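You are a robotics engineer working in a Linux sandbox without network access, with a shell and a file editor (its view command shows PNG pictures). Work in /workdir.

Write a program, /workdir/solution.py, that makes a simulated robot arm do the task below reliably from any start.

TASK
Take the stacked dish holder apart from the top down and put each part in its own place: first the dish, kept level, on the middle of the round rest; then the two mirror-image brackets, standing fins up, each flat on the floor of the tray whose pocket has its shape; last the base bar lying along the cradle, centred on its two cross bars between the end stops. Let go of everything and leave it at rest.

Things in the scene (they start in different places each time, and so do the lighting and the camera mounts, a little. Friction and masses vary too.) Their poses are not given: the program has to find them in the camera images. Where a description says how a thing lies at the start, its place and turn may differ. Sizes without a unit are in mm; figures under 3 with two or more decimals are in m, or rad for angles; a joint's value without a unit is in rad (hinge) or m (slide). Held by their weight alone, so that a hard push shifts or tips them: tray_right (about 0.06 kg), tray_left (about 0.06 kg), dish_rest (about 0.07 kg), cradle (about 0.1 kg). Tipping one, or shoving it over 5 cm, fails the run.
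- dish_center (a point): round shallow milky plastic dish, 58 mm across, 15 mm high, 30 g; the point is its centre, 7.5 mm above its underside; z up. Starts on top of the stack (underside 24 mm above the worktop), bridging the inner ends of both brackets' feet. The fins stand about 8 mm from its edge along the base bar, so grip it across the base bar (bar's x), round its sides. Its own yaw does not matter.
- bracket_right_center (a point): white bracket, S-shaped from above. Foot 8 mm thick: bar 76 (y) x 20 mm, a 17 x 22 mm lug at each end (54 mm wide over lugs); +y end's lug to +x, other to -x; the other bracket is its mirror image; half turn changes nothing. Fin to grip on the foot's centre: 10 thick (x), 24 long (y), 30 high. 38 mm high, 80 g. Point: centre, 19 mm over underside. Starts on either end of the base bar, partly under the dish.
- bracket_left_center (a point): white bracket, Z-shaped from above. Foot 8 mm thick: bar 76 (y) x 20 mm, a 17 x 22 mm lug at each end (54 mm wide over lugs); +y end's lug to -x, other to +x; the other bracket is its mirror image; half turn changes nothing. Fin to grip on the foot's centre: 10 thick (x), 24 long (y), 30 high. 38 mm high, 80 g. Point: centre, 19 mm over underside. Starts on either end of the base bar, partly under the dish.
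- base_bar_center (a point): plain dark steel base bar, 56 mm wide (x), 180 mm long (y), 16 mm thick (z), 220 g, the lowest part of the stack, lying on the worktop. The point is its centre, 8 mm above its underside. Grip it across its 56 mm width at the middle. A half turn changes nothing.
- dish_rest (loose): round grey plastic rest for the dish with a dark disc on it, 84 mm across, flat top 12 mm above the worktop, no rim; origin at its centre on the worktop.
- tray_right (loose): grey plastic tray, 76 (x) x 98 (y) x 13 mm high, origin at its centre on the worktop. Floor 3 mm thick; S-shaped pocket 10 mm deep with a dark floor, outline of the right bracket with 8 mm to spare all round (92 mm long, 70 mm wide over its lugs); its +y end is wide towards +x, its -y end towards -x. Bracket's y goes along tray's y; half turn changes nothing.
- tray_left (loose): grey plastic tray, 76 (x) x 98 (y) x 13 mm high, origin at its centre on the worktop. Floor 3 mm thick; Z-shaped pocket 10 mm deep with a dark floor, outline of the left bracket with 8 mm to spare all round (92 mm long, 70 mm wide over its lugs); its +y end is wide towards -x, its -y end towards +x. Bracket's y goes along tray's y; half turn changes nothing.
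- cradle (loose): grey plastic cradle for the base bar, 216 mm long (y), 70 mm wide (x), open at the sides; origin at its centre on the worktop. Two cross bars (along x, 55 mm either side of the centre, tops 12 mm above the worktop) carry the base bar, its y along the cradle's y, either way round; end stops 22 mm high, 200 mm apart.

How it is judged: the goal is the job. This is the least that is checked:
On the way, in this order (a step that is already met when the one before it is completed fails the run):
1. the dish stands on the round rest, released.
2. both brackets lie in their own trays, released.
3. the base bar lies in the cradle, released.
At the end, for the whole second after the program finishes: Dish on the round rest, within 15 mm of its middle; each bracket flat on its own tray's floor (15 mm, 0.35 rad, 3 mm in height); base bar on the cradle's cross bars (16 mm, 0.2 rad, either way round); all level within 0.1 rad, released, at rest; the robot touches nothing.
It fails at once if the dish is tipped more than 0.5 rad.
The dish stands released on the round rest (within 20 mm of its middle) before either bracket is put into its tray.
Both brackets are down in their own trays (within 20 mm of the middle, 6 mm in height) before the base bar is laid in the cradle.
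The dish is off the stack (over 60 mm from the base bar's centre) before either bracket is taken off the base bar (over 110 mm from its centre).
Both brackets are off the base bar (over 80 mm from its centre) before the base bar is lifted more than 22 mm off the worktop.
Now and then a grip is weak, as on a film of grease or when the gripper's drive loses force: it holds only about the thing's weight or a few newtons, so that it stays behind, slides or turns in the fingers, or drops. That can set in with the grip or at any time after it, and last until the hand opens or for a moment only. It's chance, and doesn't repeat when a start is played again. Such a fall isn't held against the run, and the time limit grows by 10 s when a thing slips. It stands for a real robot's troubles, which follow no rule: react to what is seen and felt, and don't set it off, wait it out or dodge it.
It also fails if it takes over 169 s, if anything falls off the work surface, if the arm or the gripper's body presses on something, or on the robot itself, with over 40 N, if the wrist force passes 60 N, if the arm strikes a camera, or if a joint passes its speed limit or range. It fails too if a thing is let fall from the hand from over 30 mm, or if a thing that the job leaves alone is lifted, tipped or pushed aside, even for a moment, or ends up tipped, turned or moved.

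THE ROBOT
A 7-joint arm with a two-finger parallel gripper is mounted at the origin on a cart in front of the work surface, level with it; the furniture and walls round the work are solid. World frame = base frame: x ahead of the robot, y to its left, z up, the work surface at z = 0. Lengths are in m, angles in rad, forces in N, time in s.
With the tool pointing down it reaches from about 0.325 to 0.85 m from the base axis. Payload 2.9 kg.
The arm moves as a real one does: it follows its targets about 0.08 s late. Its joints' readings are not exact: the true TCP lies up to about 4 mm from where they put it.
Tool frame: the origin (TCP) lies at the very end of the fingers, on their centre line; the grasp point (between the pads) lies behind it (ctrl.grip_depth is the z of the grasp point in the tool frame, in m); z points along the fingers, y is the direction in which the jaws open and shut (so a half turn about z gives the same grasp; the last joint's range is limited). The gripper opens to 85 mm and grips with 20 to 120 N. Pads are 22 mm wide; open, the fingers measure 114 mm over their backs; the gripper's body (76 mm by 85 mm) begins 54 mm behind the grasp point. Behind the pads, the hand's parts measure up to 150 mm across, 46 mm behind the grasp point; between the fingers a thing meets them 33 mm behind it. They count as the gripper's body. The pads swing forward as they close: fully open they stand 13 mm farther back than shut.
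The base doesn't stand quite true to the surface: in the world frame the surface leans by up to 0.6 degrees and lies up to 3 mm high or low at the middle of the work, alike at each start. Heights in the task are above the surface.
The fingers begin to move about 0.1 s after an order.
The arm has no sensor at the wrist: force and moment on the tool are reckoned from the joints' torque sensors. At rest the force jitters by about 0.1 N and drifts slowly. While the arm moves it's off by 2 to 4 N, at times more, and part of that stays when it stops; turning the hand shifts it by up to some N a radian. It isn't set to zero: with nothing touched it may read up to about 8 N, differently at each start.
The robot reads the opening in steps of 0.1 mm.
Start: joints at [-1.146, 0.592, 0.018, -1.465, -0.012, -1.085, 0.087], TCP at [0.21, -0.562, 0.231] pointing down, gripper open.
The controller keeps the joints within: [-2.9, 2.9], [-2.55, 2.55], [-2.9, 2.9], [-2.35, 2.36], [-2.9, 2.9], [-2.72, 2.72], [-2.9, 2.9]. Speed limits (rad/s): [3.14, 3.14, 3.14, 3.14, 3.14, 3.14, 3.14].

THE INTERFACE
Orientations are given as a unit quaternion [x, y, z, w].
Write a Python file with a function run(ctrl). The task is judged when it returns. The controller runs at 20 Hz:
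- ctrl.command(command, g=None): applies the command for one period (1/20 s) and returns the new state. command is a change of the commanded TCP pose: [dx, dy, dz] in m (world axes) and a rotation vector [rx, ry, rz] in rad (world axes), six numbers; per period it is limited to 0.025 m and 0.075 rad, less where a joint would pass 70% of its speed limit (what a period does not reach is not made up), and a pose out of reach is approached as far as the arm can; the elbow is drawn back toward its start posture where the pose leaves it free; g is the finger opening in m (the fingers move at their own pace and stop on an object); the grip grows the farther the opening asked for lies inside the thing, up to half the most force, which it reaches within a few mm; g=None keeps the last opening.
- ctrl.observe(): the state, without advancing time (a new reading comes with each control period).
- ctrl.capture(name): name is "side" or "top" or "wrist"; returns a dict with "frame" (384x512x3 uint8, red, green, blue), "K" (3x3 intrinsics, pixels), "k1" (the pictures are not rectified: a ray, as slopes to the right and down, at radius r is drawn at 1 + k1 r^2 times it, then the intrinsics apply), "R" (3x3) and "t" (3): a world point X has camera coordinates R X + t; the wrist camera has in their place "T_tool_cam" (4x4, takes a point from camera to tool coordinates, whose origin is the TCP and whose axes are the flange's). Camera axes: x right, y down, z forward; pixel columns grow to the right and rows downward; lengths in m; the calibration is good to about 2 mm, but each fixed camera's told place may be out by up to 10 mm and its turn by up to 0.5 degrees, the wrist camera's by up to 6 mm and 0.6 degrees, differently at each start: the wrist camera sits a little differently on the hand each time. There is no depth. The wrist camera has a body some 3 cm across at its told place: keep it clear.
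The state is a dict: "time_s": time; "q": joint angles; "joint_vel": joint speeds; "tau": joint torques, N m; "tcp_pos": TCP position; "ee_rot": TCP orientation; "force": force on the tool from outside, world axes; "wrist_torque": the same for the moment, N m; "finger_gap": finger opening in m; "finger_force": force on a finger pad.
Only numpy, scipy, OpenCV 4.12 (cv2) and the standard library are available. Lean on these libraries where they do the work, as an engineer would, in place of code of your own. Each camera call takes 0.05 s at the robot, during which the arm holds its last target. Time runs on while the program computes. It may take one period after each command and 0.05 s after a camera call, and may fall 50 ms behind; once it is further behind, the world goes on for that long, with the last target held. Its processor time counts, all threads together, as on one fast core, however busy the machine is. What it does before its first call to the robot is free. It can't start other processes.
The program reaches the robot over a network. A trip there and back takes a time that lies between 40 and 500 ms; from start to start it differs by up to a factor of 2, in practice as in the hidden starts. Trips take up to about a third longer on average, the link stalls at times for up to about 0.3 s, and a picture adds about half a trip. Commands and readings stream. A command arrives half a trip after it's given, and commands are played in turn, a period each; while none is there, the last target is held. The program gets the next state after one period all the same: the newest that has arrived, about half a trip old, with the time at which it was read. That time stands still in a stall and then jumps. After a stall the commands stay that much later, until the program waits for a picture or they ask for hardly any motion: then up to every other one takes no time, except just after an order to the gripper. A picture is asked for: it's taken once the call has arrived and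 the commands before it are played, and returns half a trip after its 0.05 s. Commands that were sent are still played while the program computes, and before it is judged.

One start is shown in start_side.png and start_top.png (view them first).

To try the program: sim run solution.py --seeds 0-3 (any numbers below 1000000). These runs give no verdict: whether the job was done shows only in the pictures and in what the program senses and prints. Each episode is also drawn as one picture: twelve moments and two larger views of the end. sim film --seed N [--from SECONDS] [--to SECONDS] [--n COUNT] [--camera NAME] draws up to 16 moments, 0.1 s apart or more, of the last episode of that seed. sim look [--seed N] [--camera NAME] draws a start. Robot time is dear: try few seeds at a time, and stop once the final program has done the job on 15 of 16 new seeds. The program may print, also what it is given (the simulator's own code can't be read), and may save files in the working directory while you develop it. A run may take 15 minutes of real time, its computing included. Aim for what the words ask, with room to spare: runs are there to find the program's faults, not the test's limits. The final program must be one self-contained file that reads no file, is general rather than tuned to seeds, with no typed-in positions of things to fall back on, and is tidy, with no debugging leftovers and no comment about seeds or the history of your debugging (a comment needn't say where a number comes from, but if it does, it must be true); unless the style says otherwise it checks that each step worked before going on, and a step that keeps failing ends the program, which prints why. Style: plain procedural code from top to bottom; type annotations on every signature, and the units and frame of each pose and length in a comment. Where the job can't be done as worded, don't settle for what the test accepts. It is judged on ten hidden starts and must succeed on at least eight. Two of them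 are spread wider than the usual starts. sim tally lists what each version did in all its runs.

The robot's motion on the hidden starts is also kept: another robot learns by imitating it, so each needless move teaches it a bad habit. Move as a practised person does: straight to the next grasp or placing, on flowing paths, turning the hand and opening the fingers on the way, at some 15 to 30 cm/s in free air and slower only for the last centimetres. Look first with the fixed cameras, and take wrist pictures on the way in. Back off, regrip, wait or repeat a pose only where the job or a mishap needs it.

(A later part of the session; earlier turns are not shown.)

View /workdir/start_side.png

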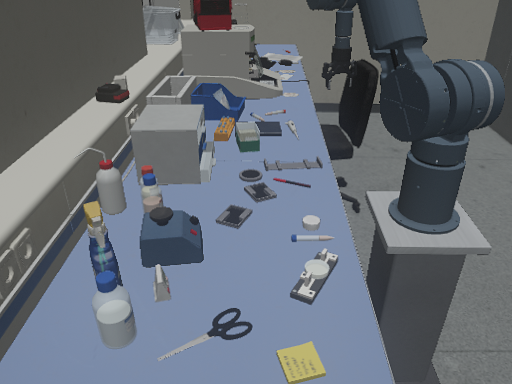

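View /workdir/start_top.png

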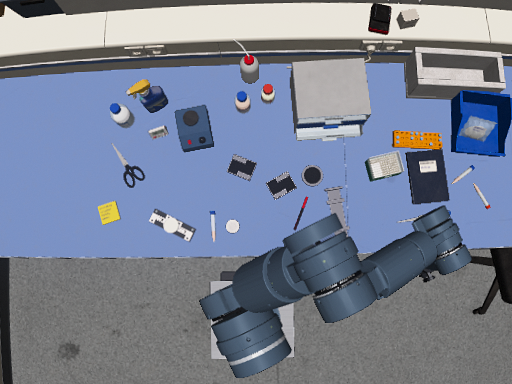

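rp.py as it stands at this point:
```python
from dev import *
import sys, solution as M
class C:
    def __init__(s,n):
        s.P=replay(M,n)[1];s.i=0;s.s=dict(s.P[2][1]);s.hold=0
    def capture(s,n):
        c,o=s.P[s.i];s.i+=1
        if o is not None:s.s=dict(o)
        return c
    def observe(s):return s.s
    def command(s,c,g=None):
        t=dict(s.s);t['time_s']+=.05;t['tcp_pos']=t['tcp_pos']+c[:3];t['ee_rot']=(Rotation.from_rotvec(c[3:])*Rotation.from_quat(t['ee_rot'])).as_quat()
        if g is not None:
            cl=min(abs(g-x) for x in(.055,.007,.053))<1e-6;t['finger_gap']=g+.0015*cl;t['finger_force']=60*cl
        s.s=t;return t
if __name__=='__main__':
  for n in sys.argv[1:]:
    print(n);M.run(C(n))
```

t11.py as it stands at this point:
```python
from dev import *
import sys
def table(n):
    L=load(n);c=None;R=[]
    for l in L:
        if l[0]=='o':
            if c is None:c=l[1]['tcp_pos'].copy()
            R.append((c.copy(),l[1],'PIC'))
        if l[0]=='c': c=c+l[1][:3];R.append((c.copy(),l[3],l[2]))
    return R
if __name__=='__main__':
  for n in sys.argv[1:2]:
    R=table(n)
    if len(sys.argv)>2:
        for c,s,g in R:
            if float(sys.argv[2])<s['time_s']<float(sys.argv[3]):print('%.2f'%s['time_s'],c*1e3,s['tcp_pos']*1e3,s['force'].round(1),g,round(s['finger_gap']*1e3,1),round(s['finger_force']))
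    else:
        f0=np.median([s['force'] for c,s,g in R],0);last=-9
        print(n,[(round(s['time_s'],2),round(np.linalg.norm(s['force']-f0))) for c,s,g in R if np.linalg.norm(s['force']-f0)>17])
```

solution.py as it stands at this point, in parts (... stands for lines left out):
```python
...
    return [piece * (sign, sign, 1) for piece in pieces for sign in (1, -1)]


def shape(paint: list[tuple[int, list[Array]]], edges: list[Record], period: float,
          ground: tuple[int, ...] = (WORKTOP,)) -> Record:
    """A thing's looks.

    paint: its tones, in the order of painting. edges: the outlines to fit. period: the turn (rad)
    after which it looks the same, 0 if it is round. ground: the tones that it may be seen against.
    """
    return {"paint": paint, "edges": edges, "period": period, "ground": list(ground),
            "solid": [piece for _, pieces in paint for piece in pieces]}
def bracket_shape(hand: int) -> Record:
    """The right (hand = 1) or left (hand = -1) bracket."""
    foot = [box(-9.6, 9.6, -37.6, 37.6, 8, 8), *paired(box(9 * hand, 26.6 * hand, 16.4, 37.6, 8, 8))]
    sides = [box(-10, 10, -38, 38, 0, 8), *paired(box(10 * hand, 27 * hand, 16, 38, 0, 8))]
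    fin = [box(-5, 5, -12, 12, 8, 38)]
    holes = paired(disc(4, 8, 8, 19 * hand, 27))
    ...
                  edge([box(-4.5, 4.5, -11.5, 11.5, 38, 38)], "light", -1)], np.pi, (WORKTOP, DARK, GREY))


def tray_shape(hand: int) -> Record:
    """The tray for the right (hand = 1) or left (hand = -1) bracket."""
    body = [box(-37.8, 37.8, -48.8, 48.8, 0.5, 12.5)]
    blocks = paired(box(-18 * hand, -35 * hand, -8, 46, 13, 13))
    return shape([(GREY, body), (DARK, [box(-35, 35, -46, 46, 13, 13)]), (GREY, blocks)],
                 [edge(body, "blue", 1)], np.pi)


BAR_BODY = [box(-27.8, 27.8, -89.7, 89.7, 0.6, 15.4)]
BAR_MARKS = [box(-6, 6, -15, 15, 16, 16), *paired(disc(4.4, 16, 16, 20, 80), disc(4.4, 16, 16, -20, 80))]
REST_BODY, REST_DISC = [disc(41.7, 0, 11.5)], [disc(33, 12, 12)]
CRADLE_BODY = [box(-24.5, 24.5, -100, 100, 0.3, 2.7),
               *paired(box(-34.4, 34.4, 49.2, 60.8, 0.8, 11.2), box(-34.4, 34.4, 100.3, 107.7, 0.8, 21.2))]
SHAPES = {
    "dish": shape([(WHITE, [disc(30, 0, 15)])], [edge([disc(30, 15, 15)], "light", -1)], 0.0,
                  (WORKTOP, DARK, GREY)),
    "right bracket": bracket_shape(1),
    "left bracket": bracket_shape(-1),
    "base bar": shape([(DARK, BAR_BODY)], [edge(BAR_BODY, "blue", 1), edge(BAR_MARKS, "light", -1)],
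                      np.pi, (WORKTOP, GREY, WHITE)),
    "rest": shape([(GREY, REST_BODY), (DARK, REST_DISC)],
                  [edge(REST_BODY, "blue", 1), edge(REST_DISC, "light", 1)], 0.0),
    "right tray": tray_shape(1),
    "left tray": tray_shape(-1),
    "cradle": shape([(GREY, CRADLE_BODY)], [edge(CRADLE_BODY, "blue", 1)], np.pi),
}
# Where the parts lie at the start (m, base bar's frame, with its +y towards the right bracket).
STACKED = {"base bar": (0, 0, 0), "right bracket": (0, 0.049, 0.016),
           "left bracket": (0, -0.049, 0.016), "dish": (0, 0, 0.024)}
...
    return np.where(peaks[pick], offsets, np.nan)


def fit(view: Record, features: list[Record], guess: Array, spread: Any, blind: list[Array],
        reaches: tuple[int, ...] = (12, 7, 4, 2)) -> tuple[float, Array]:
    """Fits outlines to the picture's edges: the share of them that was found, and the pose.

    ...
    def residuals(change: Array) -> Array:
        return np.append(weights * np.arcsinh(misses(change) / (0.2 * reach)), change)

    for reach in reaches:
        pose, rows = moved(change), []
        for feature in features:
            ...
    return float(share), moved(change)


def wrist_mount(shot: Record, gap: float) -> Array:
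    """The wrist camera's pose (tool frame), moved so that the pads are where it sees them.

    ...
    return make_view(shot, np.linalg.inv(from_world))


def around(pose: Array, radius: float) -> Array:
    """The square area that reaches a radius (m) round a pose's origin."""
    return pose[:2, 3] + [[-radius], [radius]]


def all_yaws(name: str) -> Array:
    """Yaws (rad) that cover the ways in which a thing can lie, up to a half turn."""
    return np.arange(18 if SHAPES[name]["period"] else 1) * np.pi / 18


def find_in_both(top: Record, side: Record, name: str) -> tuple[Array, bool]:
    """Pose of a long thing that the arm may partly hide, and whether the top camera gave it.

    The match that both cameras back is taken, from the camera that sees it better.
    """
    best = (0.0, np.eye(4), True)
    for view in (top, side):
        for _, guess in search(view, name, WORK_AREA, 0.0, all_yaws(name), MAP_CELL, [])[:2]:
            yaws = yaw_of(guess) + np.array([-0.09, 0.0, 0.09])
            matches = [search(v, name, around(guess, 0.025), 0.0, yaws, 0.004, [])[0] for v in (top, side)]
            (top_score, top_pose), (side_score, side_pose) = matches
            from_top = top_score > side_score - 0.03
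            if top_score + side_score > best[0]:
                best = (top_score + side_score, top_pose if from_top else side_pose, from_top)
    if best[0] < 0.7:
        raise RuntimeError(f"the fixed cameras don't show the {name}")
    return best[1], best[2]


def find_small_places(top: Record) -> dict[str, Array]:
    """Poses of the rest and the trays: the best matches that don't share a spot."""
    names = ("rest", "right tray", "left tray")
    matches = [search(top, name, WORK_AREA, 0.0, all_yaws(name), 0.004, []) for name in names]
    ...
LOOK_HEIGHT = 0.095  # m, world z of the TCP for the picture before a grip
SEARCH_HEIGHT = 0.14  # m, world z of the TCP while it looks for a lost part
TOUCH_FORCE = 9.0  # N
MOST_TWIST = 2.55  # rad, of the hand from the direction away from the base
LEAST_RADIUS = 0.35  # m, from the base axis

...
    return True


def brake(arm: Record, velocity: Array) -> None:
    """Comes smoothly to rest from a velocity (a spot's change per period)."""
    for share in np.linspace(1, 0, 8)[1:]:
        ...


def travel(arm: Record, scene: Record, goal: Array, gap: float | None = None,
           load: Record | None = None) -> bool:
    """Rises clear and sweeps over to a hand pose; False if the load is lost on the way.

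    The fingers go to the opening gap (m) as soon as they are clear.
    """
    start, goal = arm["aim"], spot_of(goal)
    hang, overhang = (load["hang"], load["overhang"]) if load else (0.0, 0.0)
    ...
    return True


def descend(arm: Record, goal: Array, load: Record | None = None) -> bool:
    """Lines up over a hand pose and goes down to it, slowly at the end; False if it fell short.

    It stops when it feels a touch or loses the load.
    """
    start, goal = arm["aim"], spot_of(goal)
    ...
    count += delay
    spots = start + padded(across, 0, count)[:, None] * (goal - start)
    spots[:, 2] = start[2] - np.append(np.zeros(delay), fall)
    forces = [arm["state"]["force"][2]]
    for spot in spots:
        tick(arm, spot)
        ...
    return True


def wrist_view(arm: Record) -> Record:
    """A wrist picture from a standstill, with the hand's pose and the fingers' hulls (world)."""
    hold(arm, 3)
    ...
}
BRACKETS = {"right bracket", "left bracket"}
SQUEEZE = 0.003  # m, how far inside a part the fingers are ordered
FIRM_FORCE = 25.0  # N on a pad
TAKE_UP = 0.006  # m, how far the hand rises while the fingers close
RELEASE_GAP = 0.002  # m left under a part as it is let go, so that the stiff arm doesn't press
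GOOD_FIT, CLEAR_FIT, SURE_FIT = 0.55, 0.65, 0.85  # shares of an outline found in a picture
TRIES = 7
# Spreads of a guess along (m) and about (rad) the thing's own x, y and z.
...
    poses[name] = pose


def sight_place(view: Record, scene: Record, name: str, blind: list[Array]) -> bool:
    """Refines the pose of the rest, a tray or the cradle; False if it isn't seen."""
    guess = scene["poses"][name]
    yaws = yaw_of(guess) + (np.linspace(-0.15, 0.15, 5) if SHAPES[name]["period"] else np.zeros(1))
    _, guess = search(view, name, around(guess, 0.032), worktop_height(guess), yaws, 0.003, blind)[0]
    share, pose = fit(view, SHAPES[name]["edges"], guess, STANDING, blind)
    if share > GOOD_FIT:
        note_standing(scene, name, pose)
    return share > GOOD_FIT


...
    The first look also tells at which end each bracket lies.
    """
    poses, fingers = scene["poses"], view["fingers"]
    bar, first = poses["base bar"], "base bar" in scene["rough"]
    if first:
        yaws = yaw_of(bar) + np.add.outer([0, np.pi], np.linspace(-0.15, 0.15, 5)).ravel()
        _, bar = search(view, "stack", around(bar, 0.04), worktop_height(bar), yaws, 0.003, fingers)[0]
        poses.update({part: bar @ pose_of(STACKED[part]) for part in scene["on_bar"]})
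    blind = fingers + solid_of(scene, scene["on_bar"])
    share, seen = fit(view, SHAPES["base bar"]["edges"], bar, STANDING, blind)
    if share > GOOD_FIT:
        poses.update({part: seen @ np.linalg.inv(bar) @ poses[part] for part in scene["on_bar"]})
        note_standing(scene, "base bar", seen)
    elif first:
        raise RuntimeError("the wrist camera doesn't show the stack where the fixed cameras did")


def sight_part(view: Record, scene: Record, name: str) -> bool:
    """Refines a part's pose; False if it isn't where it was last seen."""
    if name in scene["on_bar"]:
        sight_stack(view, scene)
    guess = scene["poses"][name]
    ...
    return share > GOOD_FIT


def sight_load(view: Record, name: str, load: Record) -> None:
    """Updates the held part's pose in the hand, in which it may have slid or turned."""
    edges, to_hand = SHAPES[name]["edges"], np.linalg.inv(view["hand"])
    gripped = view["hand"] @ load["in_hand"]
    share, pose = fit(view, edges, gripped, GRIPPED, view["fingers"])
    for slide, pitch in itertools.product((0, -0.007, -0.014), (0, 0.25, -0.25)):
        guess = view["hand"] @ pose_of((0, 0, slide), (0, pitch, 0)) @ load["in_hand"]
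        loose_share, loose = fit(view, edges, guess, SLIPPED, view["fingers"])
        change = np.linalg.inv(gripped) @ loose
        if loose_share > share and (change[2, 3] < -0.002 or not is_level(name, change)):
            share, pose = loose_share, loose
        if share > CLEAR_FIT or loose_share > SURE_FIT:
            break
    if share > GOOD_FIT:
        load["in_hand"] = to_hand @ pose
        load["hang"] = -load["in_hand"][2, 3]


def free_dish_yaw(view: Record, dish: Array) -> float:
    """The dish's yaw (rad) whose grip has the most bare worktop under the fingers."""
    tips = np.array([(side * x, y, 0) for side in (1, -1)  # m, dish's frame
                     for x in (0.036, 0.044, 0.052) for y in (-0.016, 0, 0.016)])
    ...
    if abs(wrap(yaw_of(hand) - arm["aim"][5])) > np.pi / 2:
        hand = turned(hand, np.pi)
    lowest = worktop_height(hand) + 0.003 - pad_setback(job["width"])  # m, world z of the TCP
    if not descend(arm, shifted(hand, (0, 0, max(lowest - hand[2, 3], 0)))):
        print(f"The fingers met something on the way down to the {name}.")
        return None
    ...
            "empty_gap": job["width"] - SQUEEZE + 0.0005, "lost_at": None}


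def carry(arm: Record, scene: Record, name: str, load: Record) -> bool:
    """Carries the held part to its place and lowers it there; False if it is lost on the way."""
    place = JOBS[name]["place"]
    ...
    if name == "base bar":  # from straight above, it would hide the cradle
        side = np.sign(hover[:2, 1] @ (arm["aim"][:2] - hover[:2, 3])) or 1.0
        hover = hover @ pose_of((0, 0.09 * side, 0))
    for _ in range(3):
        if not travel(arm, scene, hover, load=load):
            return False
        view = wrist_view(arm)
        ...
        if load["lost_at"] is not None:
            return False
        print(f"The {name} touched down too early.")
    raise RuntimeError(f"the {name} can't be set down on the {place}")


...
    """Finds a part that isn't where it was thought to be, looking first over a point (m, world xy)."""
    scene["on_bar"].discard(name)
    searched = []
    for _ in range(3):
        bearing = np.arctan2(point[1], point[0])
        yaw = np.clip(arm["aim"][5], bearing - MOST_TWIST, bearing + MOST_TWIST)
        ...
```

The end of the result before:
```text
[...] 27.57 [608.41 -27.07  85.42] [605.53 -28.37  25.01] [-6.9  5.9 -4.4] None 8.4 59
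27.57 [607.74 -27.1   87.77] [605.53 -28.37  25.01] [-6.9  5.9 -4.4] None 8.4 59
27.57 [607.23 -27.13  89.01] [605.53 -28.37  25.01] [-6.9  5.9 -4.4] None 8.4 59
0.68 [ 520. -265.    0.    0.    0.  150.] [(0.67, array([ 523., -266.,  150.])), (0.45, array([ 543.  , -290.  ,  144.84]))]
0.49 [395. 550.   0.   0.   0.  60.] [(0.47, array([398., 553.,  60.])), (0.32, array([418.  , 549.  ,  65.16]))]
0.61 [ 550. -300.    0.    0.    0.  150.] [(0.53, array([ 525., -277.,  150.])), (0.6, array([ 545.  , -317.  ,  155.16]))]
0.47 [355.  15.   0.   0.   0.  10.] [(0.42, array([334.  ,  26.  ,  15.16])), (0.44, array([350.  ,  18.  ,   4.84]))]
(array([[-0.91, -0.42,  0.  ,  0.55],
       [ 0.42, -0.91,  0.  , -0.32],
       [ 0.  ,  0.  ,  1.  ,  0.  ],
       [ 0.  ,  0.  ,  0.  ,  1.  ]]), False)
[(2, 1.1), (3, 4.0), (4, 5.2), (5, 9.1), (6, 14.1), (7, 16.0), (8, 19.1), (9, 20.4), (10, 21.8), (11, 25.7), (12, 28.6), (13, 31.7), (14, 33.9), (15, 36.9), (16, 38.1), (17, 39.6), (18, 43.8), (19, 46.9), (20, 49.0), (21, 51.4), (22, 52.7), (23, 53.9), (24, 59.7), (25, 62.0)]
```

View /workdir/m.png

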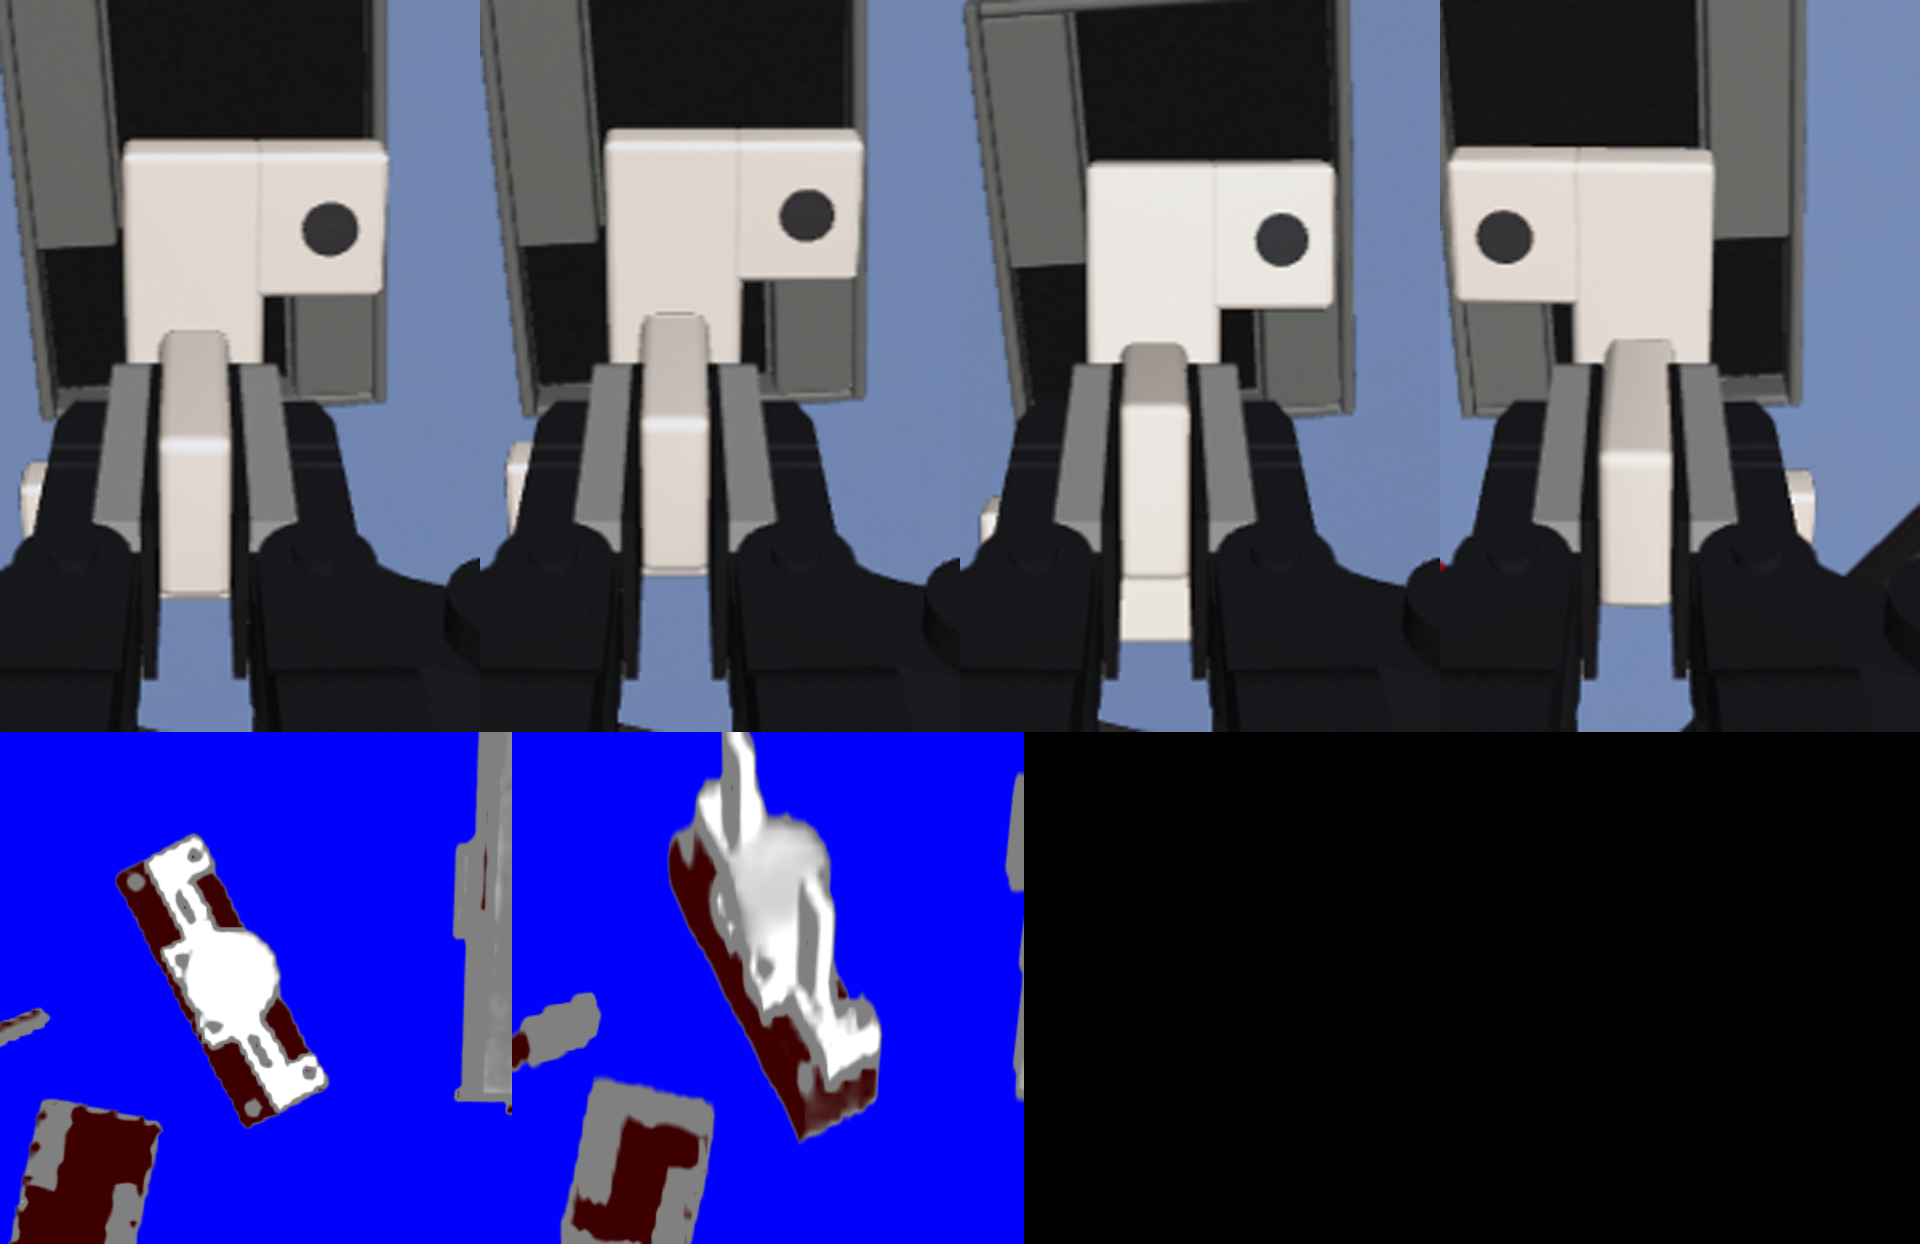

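```bash
cd /workdir; python3 - <<'E'
exec(open('ed.py').read())
import re
# outline variants
rep("edges: list[Record], period","edges: list[list[Record]], period")
rep('''    paint: its tones, in the order of painting. edges: the outlines to fit. period: the turn (rad)
    after which it looks the same, 0 if it is round. ground: the tones that it may be seen against.
''','''    paint: its tones, in the order of painting. edges: sets of outlines to fit; a white thing has
    one for sides in shade and one for sides as bright as its top. period: the turn (rad) after
    which it looks the same, 0 if it is round. ground: the tones that it may be seen against.
''')
cut("    sides = [box(-10, 10","def tray_shape",'''    sides = [box(-9.8, 9.8, -37.8, 37.8, 0.4, 7.6), *paired(box(9 * hand, 26.8 * hand, 16.2, 37.8, 0.4, 7.6))]
    fin, fin_top = [box(-4.8, 4.8, -11.8, 11.8, 8, 37.6)], [box(-4.5, 4.5, -11.5, 11.5, 38, 38)]
    holes = edge(paired(disc(4, 8, 8, 19 * hand, 27)), "light", 1, fin)
    shaded = [edge(foot, "light", -1, fin), edge(fin_top, "light", -1), holes]
    lit = [edge(sides + fin, "light", -1), holes]
    return shape([(GREY, sides), (WHITE, foot + fin)], [shaded, lit], np.pi, (WORKTOP, DARK, GREY))


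''')
rep('[edge(body, "blue", 1)]','[[edge(body, "blue", 1)]]')
cut('    "dish": shape(','    "right bracket"','''    "dish": shape([(WHITE, DISH_BODY)], [[edge(DISH_RIM, "light", -1)], [edge(DISH_BODY, "light", -1)]],
                  0.0, (WORKTOP, DARK, GREY)),
''')
rep("BAR_BODY = [","DISH_BODY, DISH_RIM = [disc(30, 0.5, 15)], [disc(30, 15, 15)]\nBAR_BODY = [")
rep('[edge(BAR_BODY, "blue", 1), edge(BAR_MARKS, "light", -1)]','[[edge(BAR_BODY, "blue", 1), edge(BAR_MARKS, "light", -1)]]')
rep('[edge(REST_BODY, "blue", 1), edge(REST_DISC, "light", 1)]','[[edge(REST_BODY, "blue", 1), edge(REST_DISC, "light", 1)]]')
rep('[edge(CRADLE_BODY, "blue", 1)]','[[edge(CRADLE_BODY, "blue", 1)]]')
rep('''def fit(view: Record, features: list[Record], guess: Array, spread: Any, blind: list[Array],
        reaches: tuple[int, ...] = (12, 7, 4, 2)) -> tuple[float, Array]:''','''def fit_outlines(view: Record, features: list[Record], guess: Array, spread: Any,
                 blind: list[Array]) -> tuple[float, Array]:''')
rep("    for reach in reaches:","    for reach in (12, 7, 4, 2):  # pixels")
rep("def wrist_mount",'''def fit(view: Record, name: str, guess: Array, spread: Any, blind: list[Array]) -> tuple[float, Array]:
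    """The best fit among a thing's sets of outlines; see fit_outlines."""
    best = (0.0, guess)
    for features in SHAPES[name]["edges"]:
        if best[0] < 0.97:
            best = max(best, fit_outlines(view, features, guess, spread, blind), key=itemgetter(0))
    return best


def wrist_mount''')
s=re.sub(r'fit\(view, SHAPES\[(name|"base bar")\]\["edges"\]',r'fit(view, \1',s)
cut("def sight_load","def free_dish_yaw",'''def sight_load(view: Record, name: str, load: Record) -> None:
    """Updates the held part's pose in the hand, in which it may have slid or turned."""
    gripped = view["hand"] @ load["in_hand"]
    share, pose = fit(view, name, gripped, GRIPPED, view["fingers"])
    for slide, pitch in itertools.product((0, -0.007, -0.014), (0, 0.25, -0.25)):
        guess = view["hand"] @ pose_of((0, 0, slide), (0, pitch, 0)) @ load["in_hand"]
        loose_share, loose = fit(view, name, guess, SLIPPED, view["fingers"])
        change = np.linalg.inv(gripped) @ loose
        slid = change[2, 3] < -0.002 and loose_share > share
        swung = not is_level(name, change) and loose_share > max(share + 0.1, CLEAR_FIT)
        if swung or (slid and is_level(name, change)):
            share, pose = loose_share, loose
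        if max(share, loose_share) > SURE_FIT:
            break
    if share > GOOD_FIT:
        load["in_hand"] = np.linalg.inv(view["hand"]) @ pose
        load["hang"] = -load["in_hand"][2, 3]


''')
rep("0.55, 0.65, 0.85","0.55, 0.7, 0.82")
# fixed cameras
cut("def find_in_both","def find_small_places",'''def find_in_both(top: Record, side: Record, name: str) -> tuple[Array, bool]:
    """Pose of a long thing that the arm may partly hide, and whether the top camera gave it.

    The match that both cameras back is taken. The side camera looks along y at a low angle and
    may be some centimetres out that way, so its pose is used only if the top one sees too little.
    """
    best = (0.0, np.eye(4), True)
    for view in (top, side):
        for _, guess in search(view, name, WORK_AREA, 0.0, all_yaws(name), MAP_CELL, [])[:2]:
            yaws = yaw_of(guess) + np.array([-0.09, 0.0, 0.09])
            (top_score, top_pose), (side_score, side_pose) = (
                search(v, name, around(guess, (0.01, 0.025) if v is view else (0.03, 0.07)), 0.0, yaws, 0.004, [])[0]
                for v in (top, side))
            if top_score + side_score > best[0]:
                best = (top_score + side_score, top_pose if top_score > 0.5 else side_pose, top_score > 0.5)
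    if best[0] < 0.7:
        raise RuntimeError(f"the fixed cameras don't show the {name}")
    return best[1], best[2]


''')
rep('''            (top_score, top_pose), (side_score, side_pose) = (
                search(v, name, around(guess, (0.01, 0.025) if v is view else (0.03, 0.07)), 0.0, yaws, 0.004, [])[0]
                for v in (top, side))
''','''            areas = [around(guess, (0.01, 0.025) if v is view else (0.03, 0.07)) for v in (top, side)]
            top_score, top_pose = search(top, name, areas[0], 0.0, yaws, 0.004, [])[0]
            side_score, side_pose = search(side, name, areas[1], 0.0, yaws, 0.004, [])[0]
''')
cut("def around","def all_yaws",'''def around(pose: Array, reach: Any) -> Array:
    """The area that reaches so far (m; one figure, or one each for x and y) round a pose's origin."""
    return pose[:2, 3] + np.array([[-1], [1]]) * reach


''')
rep("around(bar, 0.04)","around(bar, 0.07)")
rep('''    if share > GOOD_FIT:
        poses.update({part: seen''','''    if share > CLEAR_FIT:
        poses.update({part: seen''')
cut("    elif first:\n","\n\ndef sight_part","")
rep('''    bar, first = poses["base bar"], "base bar" in scene["rough"]
    if first:''','''    bar = poses["base bar"]
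    if "base bar" in scene["rough"]:''')
rep('''name: str, blind: list[Array]) -> bool:
    """Refines the pose of the rest, a tray or the cradle; False if it isn't seen."""''','''name: str, reach: float, blind: list[Array]) -> bool:
    """Refines the pose of the rest, a tray or the cradle; False if it isn't seen within a reach (m)."""''')
rep("around(guess, 0.032)","around(guess, reach)")
rep('''    if share > GOOD_FIT:
        note_standing(scene, name, pose)
    return share > GOOD_FIT''','''    if share > CLEAR_FIT:
        note_standing(scene, name, pose)
    return share > CLEAR_FIT''')
# slip felt during a descent
rep("def brake(",'''def grip_gave(before: Record, now: Record) -> bool:
    """Whether, between two states, a firm grip went slack or the load shifted between the pads."""
    slack = before["finger_force"] > FIRM_FORCE > now["finger_force"]
    return slack or abs(now["finger_gap"] - before["finger_gap"]) > 0.00035


def back_up(arm: Record, height: float) -> None:
    """Raises the commanded spot to a height (m, world z) at once, if it is below it."""
    while arm["aim"][2] < height - 1e-6:
        tick(arm, np.concatenate([arm["aim"][:2], [height], arm["aim"][3:]]))


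def brake(''')
rep("FIRM_FORCE = 25.0  # N on a pad\n","");rep("MOST_TWIST =","FIRM_FORCE = 25.0  # N on a pad\nMOST_TWIST =")
rep('''load: Record | None = None) -> bool:
    """Lines up over a hand pose and goes down to it, slowly at the end; False if it fell short.

    It stops when it feels a touch or loses the load.
''','''load: Record | None = None) -> str:
    """Lines up over a hand pose and goes down to it, slowly at the end.

    The outcome is "down", or why it stopped short: "blocked" by a touch, the load "lost", or the
    load "shifted" in the fingers.
''')
cut('''    forces = [arm["state"]["force"][2]]''',"def wrist_view",'''    first = arm["state"]
    forces = [first["force"][2]]
    for spot in spots:
        tick(arm, spot)
        height = arm["state"]["tcp_pos"][2]
        forces.append(arm["state"]["force"][2])
        if grip_lost(arm, load):
            return "lost"
        if forces[-1] - np.median(forces) > TOUCH_FORCE:
            back_up(arm, height + 0.001)
            return "down" if height - goal[2] < 0.003 else "blocked"
        if load and grip_gave(first, arm["state"]):
            back_up(arm, goal[2] + 0.025)
            return "shifted"
    return "down"


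''')
rep('''if not descend(arm, shifted(hand, (0, 0, max(lowest - hand[2, 3], 0)))):''','''if descend(arm, shifted(hand, (0, 0, max(lowest - hand[2, 3], 0)))) != "down":''')
rep("def carry(",'''def lower(arm: Record, scene: Record, name: str, load: Record) -> str:
    """Lowers the held part onto its place, aiming anew if it shifts; the outcome as in descend."""
    for _ in range(3):
        part = hand_of(arm["aim"]) @ load["in_hand"]
        seat = shifted(nearest_turn(name, seat_pose(scene, name), yaw_of(part)), (0, 0, RELEASE_GAP))
        outcome = descend(arm, seat @ np.linalg.inv(load["in_hand"]), load)
        if outcome != "shifted":
            break
        print(f"The {name} shifted in the fingers.")
        view = wrist_view(arm)
        if grip_lost(arm, load):
            return "lost"
        sight_load(view, name, load)
    if outcome == "down":
        scene["poses"][name] = seat
    return outcome


def carry(''')
cut('''    for _ in range(3):
        if not travel(arm, scene, hover''','''    raise RuntimeError(f"the {name} can't be set''','''    for reach in (0.032, 0.07, 0.07, 0.07):  # m, within which the place is looked for
        if not travel(arm, scene, hover, load=load):
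            return False
        view = wrist_view(arm)
        if grip_lost(arm, load):
            return False
        sight_load(view, name, load)
        blind = view["fingers"] + placed(SHAPES[name]["solid"], view["hand"] @ load["in_hand"])
        if not sight_place(view, scene, place, reach, blind):
            print(f"The {place} isn't where it was last seen.")
            hover = shifted(hover, (0, 0, 0.04))
        elif (outcome := lower(arm, scene, name, load)) in ("down", "lost"):
            return outcome == "down"
        else:
            print(f"The {name} didn't get down onto the {place}.")
''')
save()
E
cat > t18.py <<'E'
from rp import *
import glob,io,contextlib
from t11 import table
# fixed-camera poses against the wrist camera's
T={'r001':((473,283),(434,-317)),'r002':((488,265),(486,-238)),'r003':((479,-238),(406,332)),'r004':((369,-360),(413,388)),'r005':((446,400),(482,-301)),'r006':((537,-333),(399,369)),'r007':((395,372),(477,-324)),'r008':((483,-236),(436,293)),'r009':((363,-311),(552,325)),'r011':((393,283),(426,-312)),'r012':((433,219),(395,-350)),'r013':((540,-259),(473,319))}
for k,(a,b) in T.items():
    sc=M.survey(C(f'data/{k}.pkl'));print(k,sc['poses']['base bar'][:2,3]*1e3-a,sc['poses']['cradle'][:2,3]*1e3-b,sc['rough']['base bar'],sc['rough']['cradle'])
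# gap changes while lowering
for k in sorted(glob.glob('data/r0[01][0-9].pkl')):
    R=table(k);o=[]
    for i,r in enumerate(R):
        if r[2]=='PIC' and r[1]['finger_force']>25:
            j=i+1
            while j<len(R) and R[j][2] is None:j+=1
            o.append(round(max(abs(q[1]['finger_gap']-r[1]['finger_gap']) for q in R[i:j])*1e3,2))
    print(k,o)
E
python3 t18.py
cat > t19.py <<'E'
from rp import *
import glob
# every in-hand and on-bar picture, fitted on its own
for k in sorted(glob.glob('data/r0[01][0-9].pkl')):
    L,P=replay(M,k);m=M.wrist_mount(P[2][0],P[2][1]['finger_gap']);last='right bracket'
    for i,(c,s) in enumerate(P[3:],3):
        if s is None or s['finger_force']<25:continue
        g=s['finger_gap'];h=M.read_hand(s);v=M.make_view(c,h@M.TOOL@m);v.update(hand=h,fingers=M.placed(M.finger_pieces(g),h@M.TOOL))
        ns=['dish'] if g>.0553 else ['base bar'] if g>.05 else ['right bracket','left bracket']
        z=.0008 if g>.0553 else 0 if g>.05 else -.014;ih=M.pose_of((0,0,z),(0,0,-np.pi/2))
        r=[M.fit(v,n,h@ih,M.GRIPPED,v['fingers'])[0] for n in ns];n=ns[int(np.argmax(r))]
        lo=M.fit(v,n,h@ih,M.SLIPPED,v['fingers']);ld={'in_hand':ih};t=time.process_time();M.sight_load(v,n,ld)
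        print(k[5:9],i,n[:5],'%.2f %.2f'%(max(r),lo[0]),v6(np.linalg.inv(h)@lo[1])[[0,2,3]].round(1),'->',v6(ld['in_hand'])[[0,2,3]].round(1),'%.2f'%(time.process_time()-t))
E
python3 t19.py
```

```text
r001 [-1.  5.] [-7.  2.] True True
r002 [15.  7.] [13.  2.] True True
r003 [ -1. -16.] [  2. -14.] True True
r004 [-1. -5.] [5. 0.] True True
r005 [ 5. -7.] [  5. -14.] True True
r006 [10. -3.] [16.  1.] True True
r007 [ 3. -5.] [  5. -11.] True True
r008 [ 4. -4.] [ 6. -4.] True True
r009 [1. 0.] [0. 3.] True True
r011 [ 6. -6.] [ 7. -9.] True True
r012 [1. 3.] [2. 0.] True True
r013 [-20. -11.] [-16.  -5.] True True
data/r001.pkl [0.0, 0.0, 0.0, 0.0]
data/r002.pkl [0.0, 0.0, 0.0, 0.0]
data/r003.pkl [0.0, 0.0, 0.0, 0.0]
data/r004.pkl [0.0, 0.0, 0.0]
data/r005.pkl [0.0, 0.0, 0.0, 0.0]
data/r006.pkl [0.0, 0.0, 0.0, 0.0]
data/r007.pkl [0.0, 0.0, 0.0]
data/r008.pkl [0.0, 0.0, 0.0, 0.0]
data/r009.pkl [0.0, 0.0, 0.0, 0.0]
data/r010.pkl [0.0, 0.0, 0.0]
data/r011.pkl [0.0, 0.0, 0.0, 0.0, 0.0, 0.0, 0.0]
data/r012.pkl [0.0, 0.0, 0.0, 0.0, 0.0, 0.0, 0.0]
data/r013.pkl [0.0, 1.2, 0.0, 0.0, 0.0, 0.0, 0.0]
r001 4 dish 1.00 1.00 [-1.1  0.1 -0.6] -> [-0.5  0.8 -0. ] 0.08
r001 7 right 0.97 0.96 [ -3.6 -14.3  -1. ] -> [ -3.3 -14.   -0. ] 0.24
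r001 10 left  0.83 0.90 [  0.5 -11.6  -0.5] -> [ -0.  -13.9  -0. ] 0.26
r001 13 base  0.80 0.83 [-0.1  1.9 -1.6] -> [0.3 0.  0. ] 0.16
r002 6 dish 1.00 1.00 [ 1.9  1.4 -0.5] -> [ 1.8  1.  -0.1] 0.08
r002 9 right 0.97 0.93 [  0.9 -14.1   0.1] -> [  0.6 -14.1   0. ] 0.26
r002 12 left  0.93 0.97 [ -2.  -14.3  -0.2] -> [ -1.8 -14.   -0. ] 0.25
r002 15 base  0.68 0.79 [ 0.8  2.4 -1.1] -> [1.1 0.1 0. ] 0.73
r003 4 dish 0.91 0.91 [-3.5 -0.2 -0.5] -> [-2.9  0.7  0. ] 0.19
r003 7 right 0.89 0.95 [  2.6 -13.1  -1.1] -> [  2.6 -14.   -0. ] 0.24
r003 10 left  0.86 0.94 [  2.7 -11.7  -0.5] -> [  2.1 -13.9  -0. ] 0.24
r003 13 base  0.91 0.94 [ 0.1  1.2 -1.3] -> [ 0.4 -0.  -0. ] 0.12
r004 4 dish 0.49 1.00 [ 0.5 -4.  -1.2] -> [ 0.5 -4.  -1.2] 0.14
r004 10 left  0.78 0.92 [  2.4 -11.2  -0.3] -> [  1.7 -14.   -0. ] 0.25
r004 13 base  0.84 0.93 [ 2.4  2.6 -1.2] -> [2.8 0.2 0. ] 0.12
r005 4 dish 1.00 1.00 [ 1.2 -0.2 -0.4] -> [1.8 0.7 0. ] 0.09
r005 7 right 0.88 0.90 [  1.3 -13.3  -1.8] -> [  1.7 -14.    0. ] 0.25
r005 10 left  0.93 0.89 [  0.3 -13.3  -1.9] -> [  0.1 -14.1  -0. ] 0.27
r005 13 base  0.97 0.93 [-0.6  0.1 -0.8] -> [-0.4 -0.1 -0. ] 0.12
r006 4 dish 1.00 1.00 [-0.3  0.7  0.5] -> [-0.4  0.6  0.1] 0.05
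r006 7 right 0.95 0.95 [  1.7 -14.2   0.3] -> [  1.7 -14.    0. ] 0.17
r006 10 left  0.94 0.94 [ -1.5 -14.6   0.7] -> [ -1.5 -14.    0. ] 0.16
r006 13 base  0.89 0.89 [-0.7  0.4 -0.3] -> [-0.6  0.   0. ] 0.09
r007 7 right 0.74 0.95 [  0.3 -19.4  -1.6] -> [  0.3 -19.4  -1.6] 0.17
r007 10 left  0.96 0.91 [ -0.1 -13.5  -2.5] -> [ -0.  -14.1   0. ] 0.32
r007 13 base  0.91 0.94 [-0.7  1.2 -1.6] -> [-0.4 -0.1 -0. ] 0.15
r008 4 dish 1.00 1.00 [-0.5  1.9 -0.2] -> [-0.9  1.1 -0.1] 0.08
r008 7 right 0.95 0.91 [  0.9 -13.1   0.2] -> [ -0.1 -14.    0. ] 0.30
r008 10 left  0.95 0.88 [  0.7 -12.7   0.2] -> [ -0.5 -14.    0. ] 0.32
r008 13 base  0.93 0.93 [-2.6  0.1 -1.6] -> [-2.2 -0.  -0. ] 0.15
r009 6 dish 1.00 1.00 [ 1.1  1.3 -0.2] -> [ 0.9  1.  -0.1] 0.05
r009 11 right 0.98 0.97 [  1.3 -13.6  -0.7] -> [  1.4 -14.   -0. ] 0.13
r009 16 left  0.95 0.97 [  0.8 -13.6  -0.5] -> [  0.1 -14.    0. ] 0.18
r009 21 base  0.91 0.94 [ 1.4  1.2 -1.4] -> [ 1.7 -0.  -0. ] 0.09
r010 4 dish 1.00 1.00 [ 1.7  0.7 -0.1] -> [ 1.8  0.8 -0. ] 0.05
r010 8 dish 1.00 1.00 [-2.1  0.5  0.8] -> [-2.3  0.6  0.1] 0.05
r010 11 right 0.94 0.94 [ -0.3 -14.1  -0.2] -> [ -0.7 -14.1   0. ] 0.16
r011 4 dish 1.00 1.00 [ 2.   0.8 -0.1] -> [ 2.   0.8 -0. ] 0.05
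r011 8 dish 1.00 1.00 [-3.7  0.3  0.9] -> [-3.8  0.6  0.1] 0.07
r011 11 right 0.94 0.94 [ -0.3 -14.1  -0.3] -> [ -0.7 -14.1   0. ] 0.16
r011 18 left  0.95 0.93 [  0.2 -14.3  -0.9] -> [  0.1 -14.1   0. ] 0.16
r011 22 left  0.91 0.94 [ -0.3 -14.6   0.1] -> [ -0.7 -14.1  -0. ] 0.17
r011 25 base  0.84 0.91 [-0.6  1.4 -1. ] -> [-0.4  0.1  0. ] 0.08
r011 29 base  0.99 0.95 [-1.   0.2 -0.7] -> [-0.9 -0.1 -0. ] 0.08
r012 4 dish 1.00 1.00 [ 2.1  1.  -0.2] -> [ 2.1  0.9 -0. ] 0.05
r012 10 dish 0.83 1.00 [ 0.7  2.2 -1.3] -> [-0.8  0.8 -0. ] 0.08
r012 13 right 0.91 0.93 [  1.9 -14.6  -0.6] -> [  2.2 -14.   -0. ] 0.16
r012 20 left  0.86 0.88 [  0.8 -13.   -0. ] -> [  0.5 -13.9  -0. ] 0.16
r012 24 left  0.94 0.94 [ -2.  -15.4   0.8] -> [ -1. -14.   0.] 0.16
r012 27 base  0.89 0.94 [ 1.3 -0.4 -1.1] -> [ 1.5 -0.1 -0. ] 0.09
r012 31 base  0.99 0.95 [ 0.5 -0.2 -0.8] -> [ 0.7 -0.1 -0. ] 0.09
r013 6 dish 0.62 0.89 [-3.9 -2.   1.9] -> [-3.9 -2.   1.9] 0.14
r013 11 right 0.67 1.00 [ -2.4 -19.5   1.1] -> [ -2.4 -19.5   1.1] 0.17
r013 12 right 0.59 0.91 [ -1.6 -22.3   1.4] -> [ -1.6 -22.3   1.4] 0.18
r013 13 right 0.55 1.00 [ -8.2 -20.2 -11.4] -> [ -8.2 -20.2 -11.4] 0.17
r013 18 left  0.66 1.00 [ -3.2 -18.    0.4] -> [ -3.2 -18.    0.4] 0.18
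r013 19 left  0.45 0.95 [ -8.5 -14.3 -11.2] -> [ -8.5 -14.3 -11.2] 0.33
r013 24 base  0.92 0.93 [-1.1  0.5 -0.6] -> [-1. -0. -0.] 0.14
```

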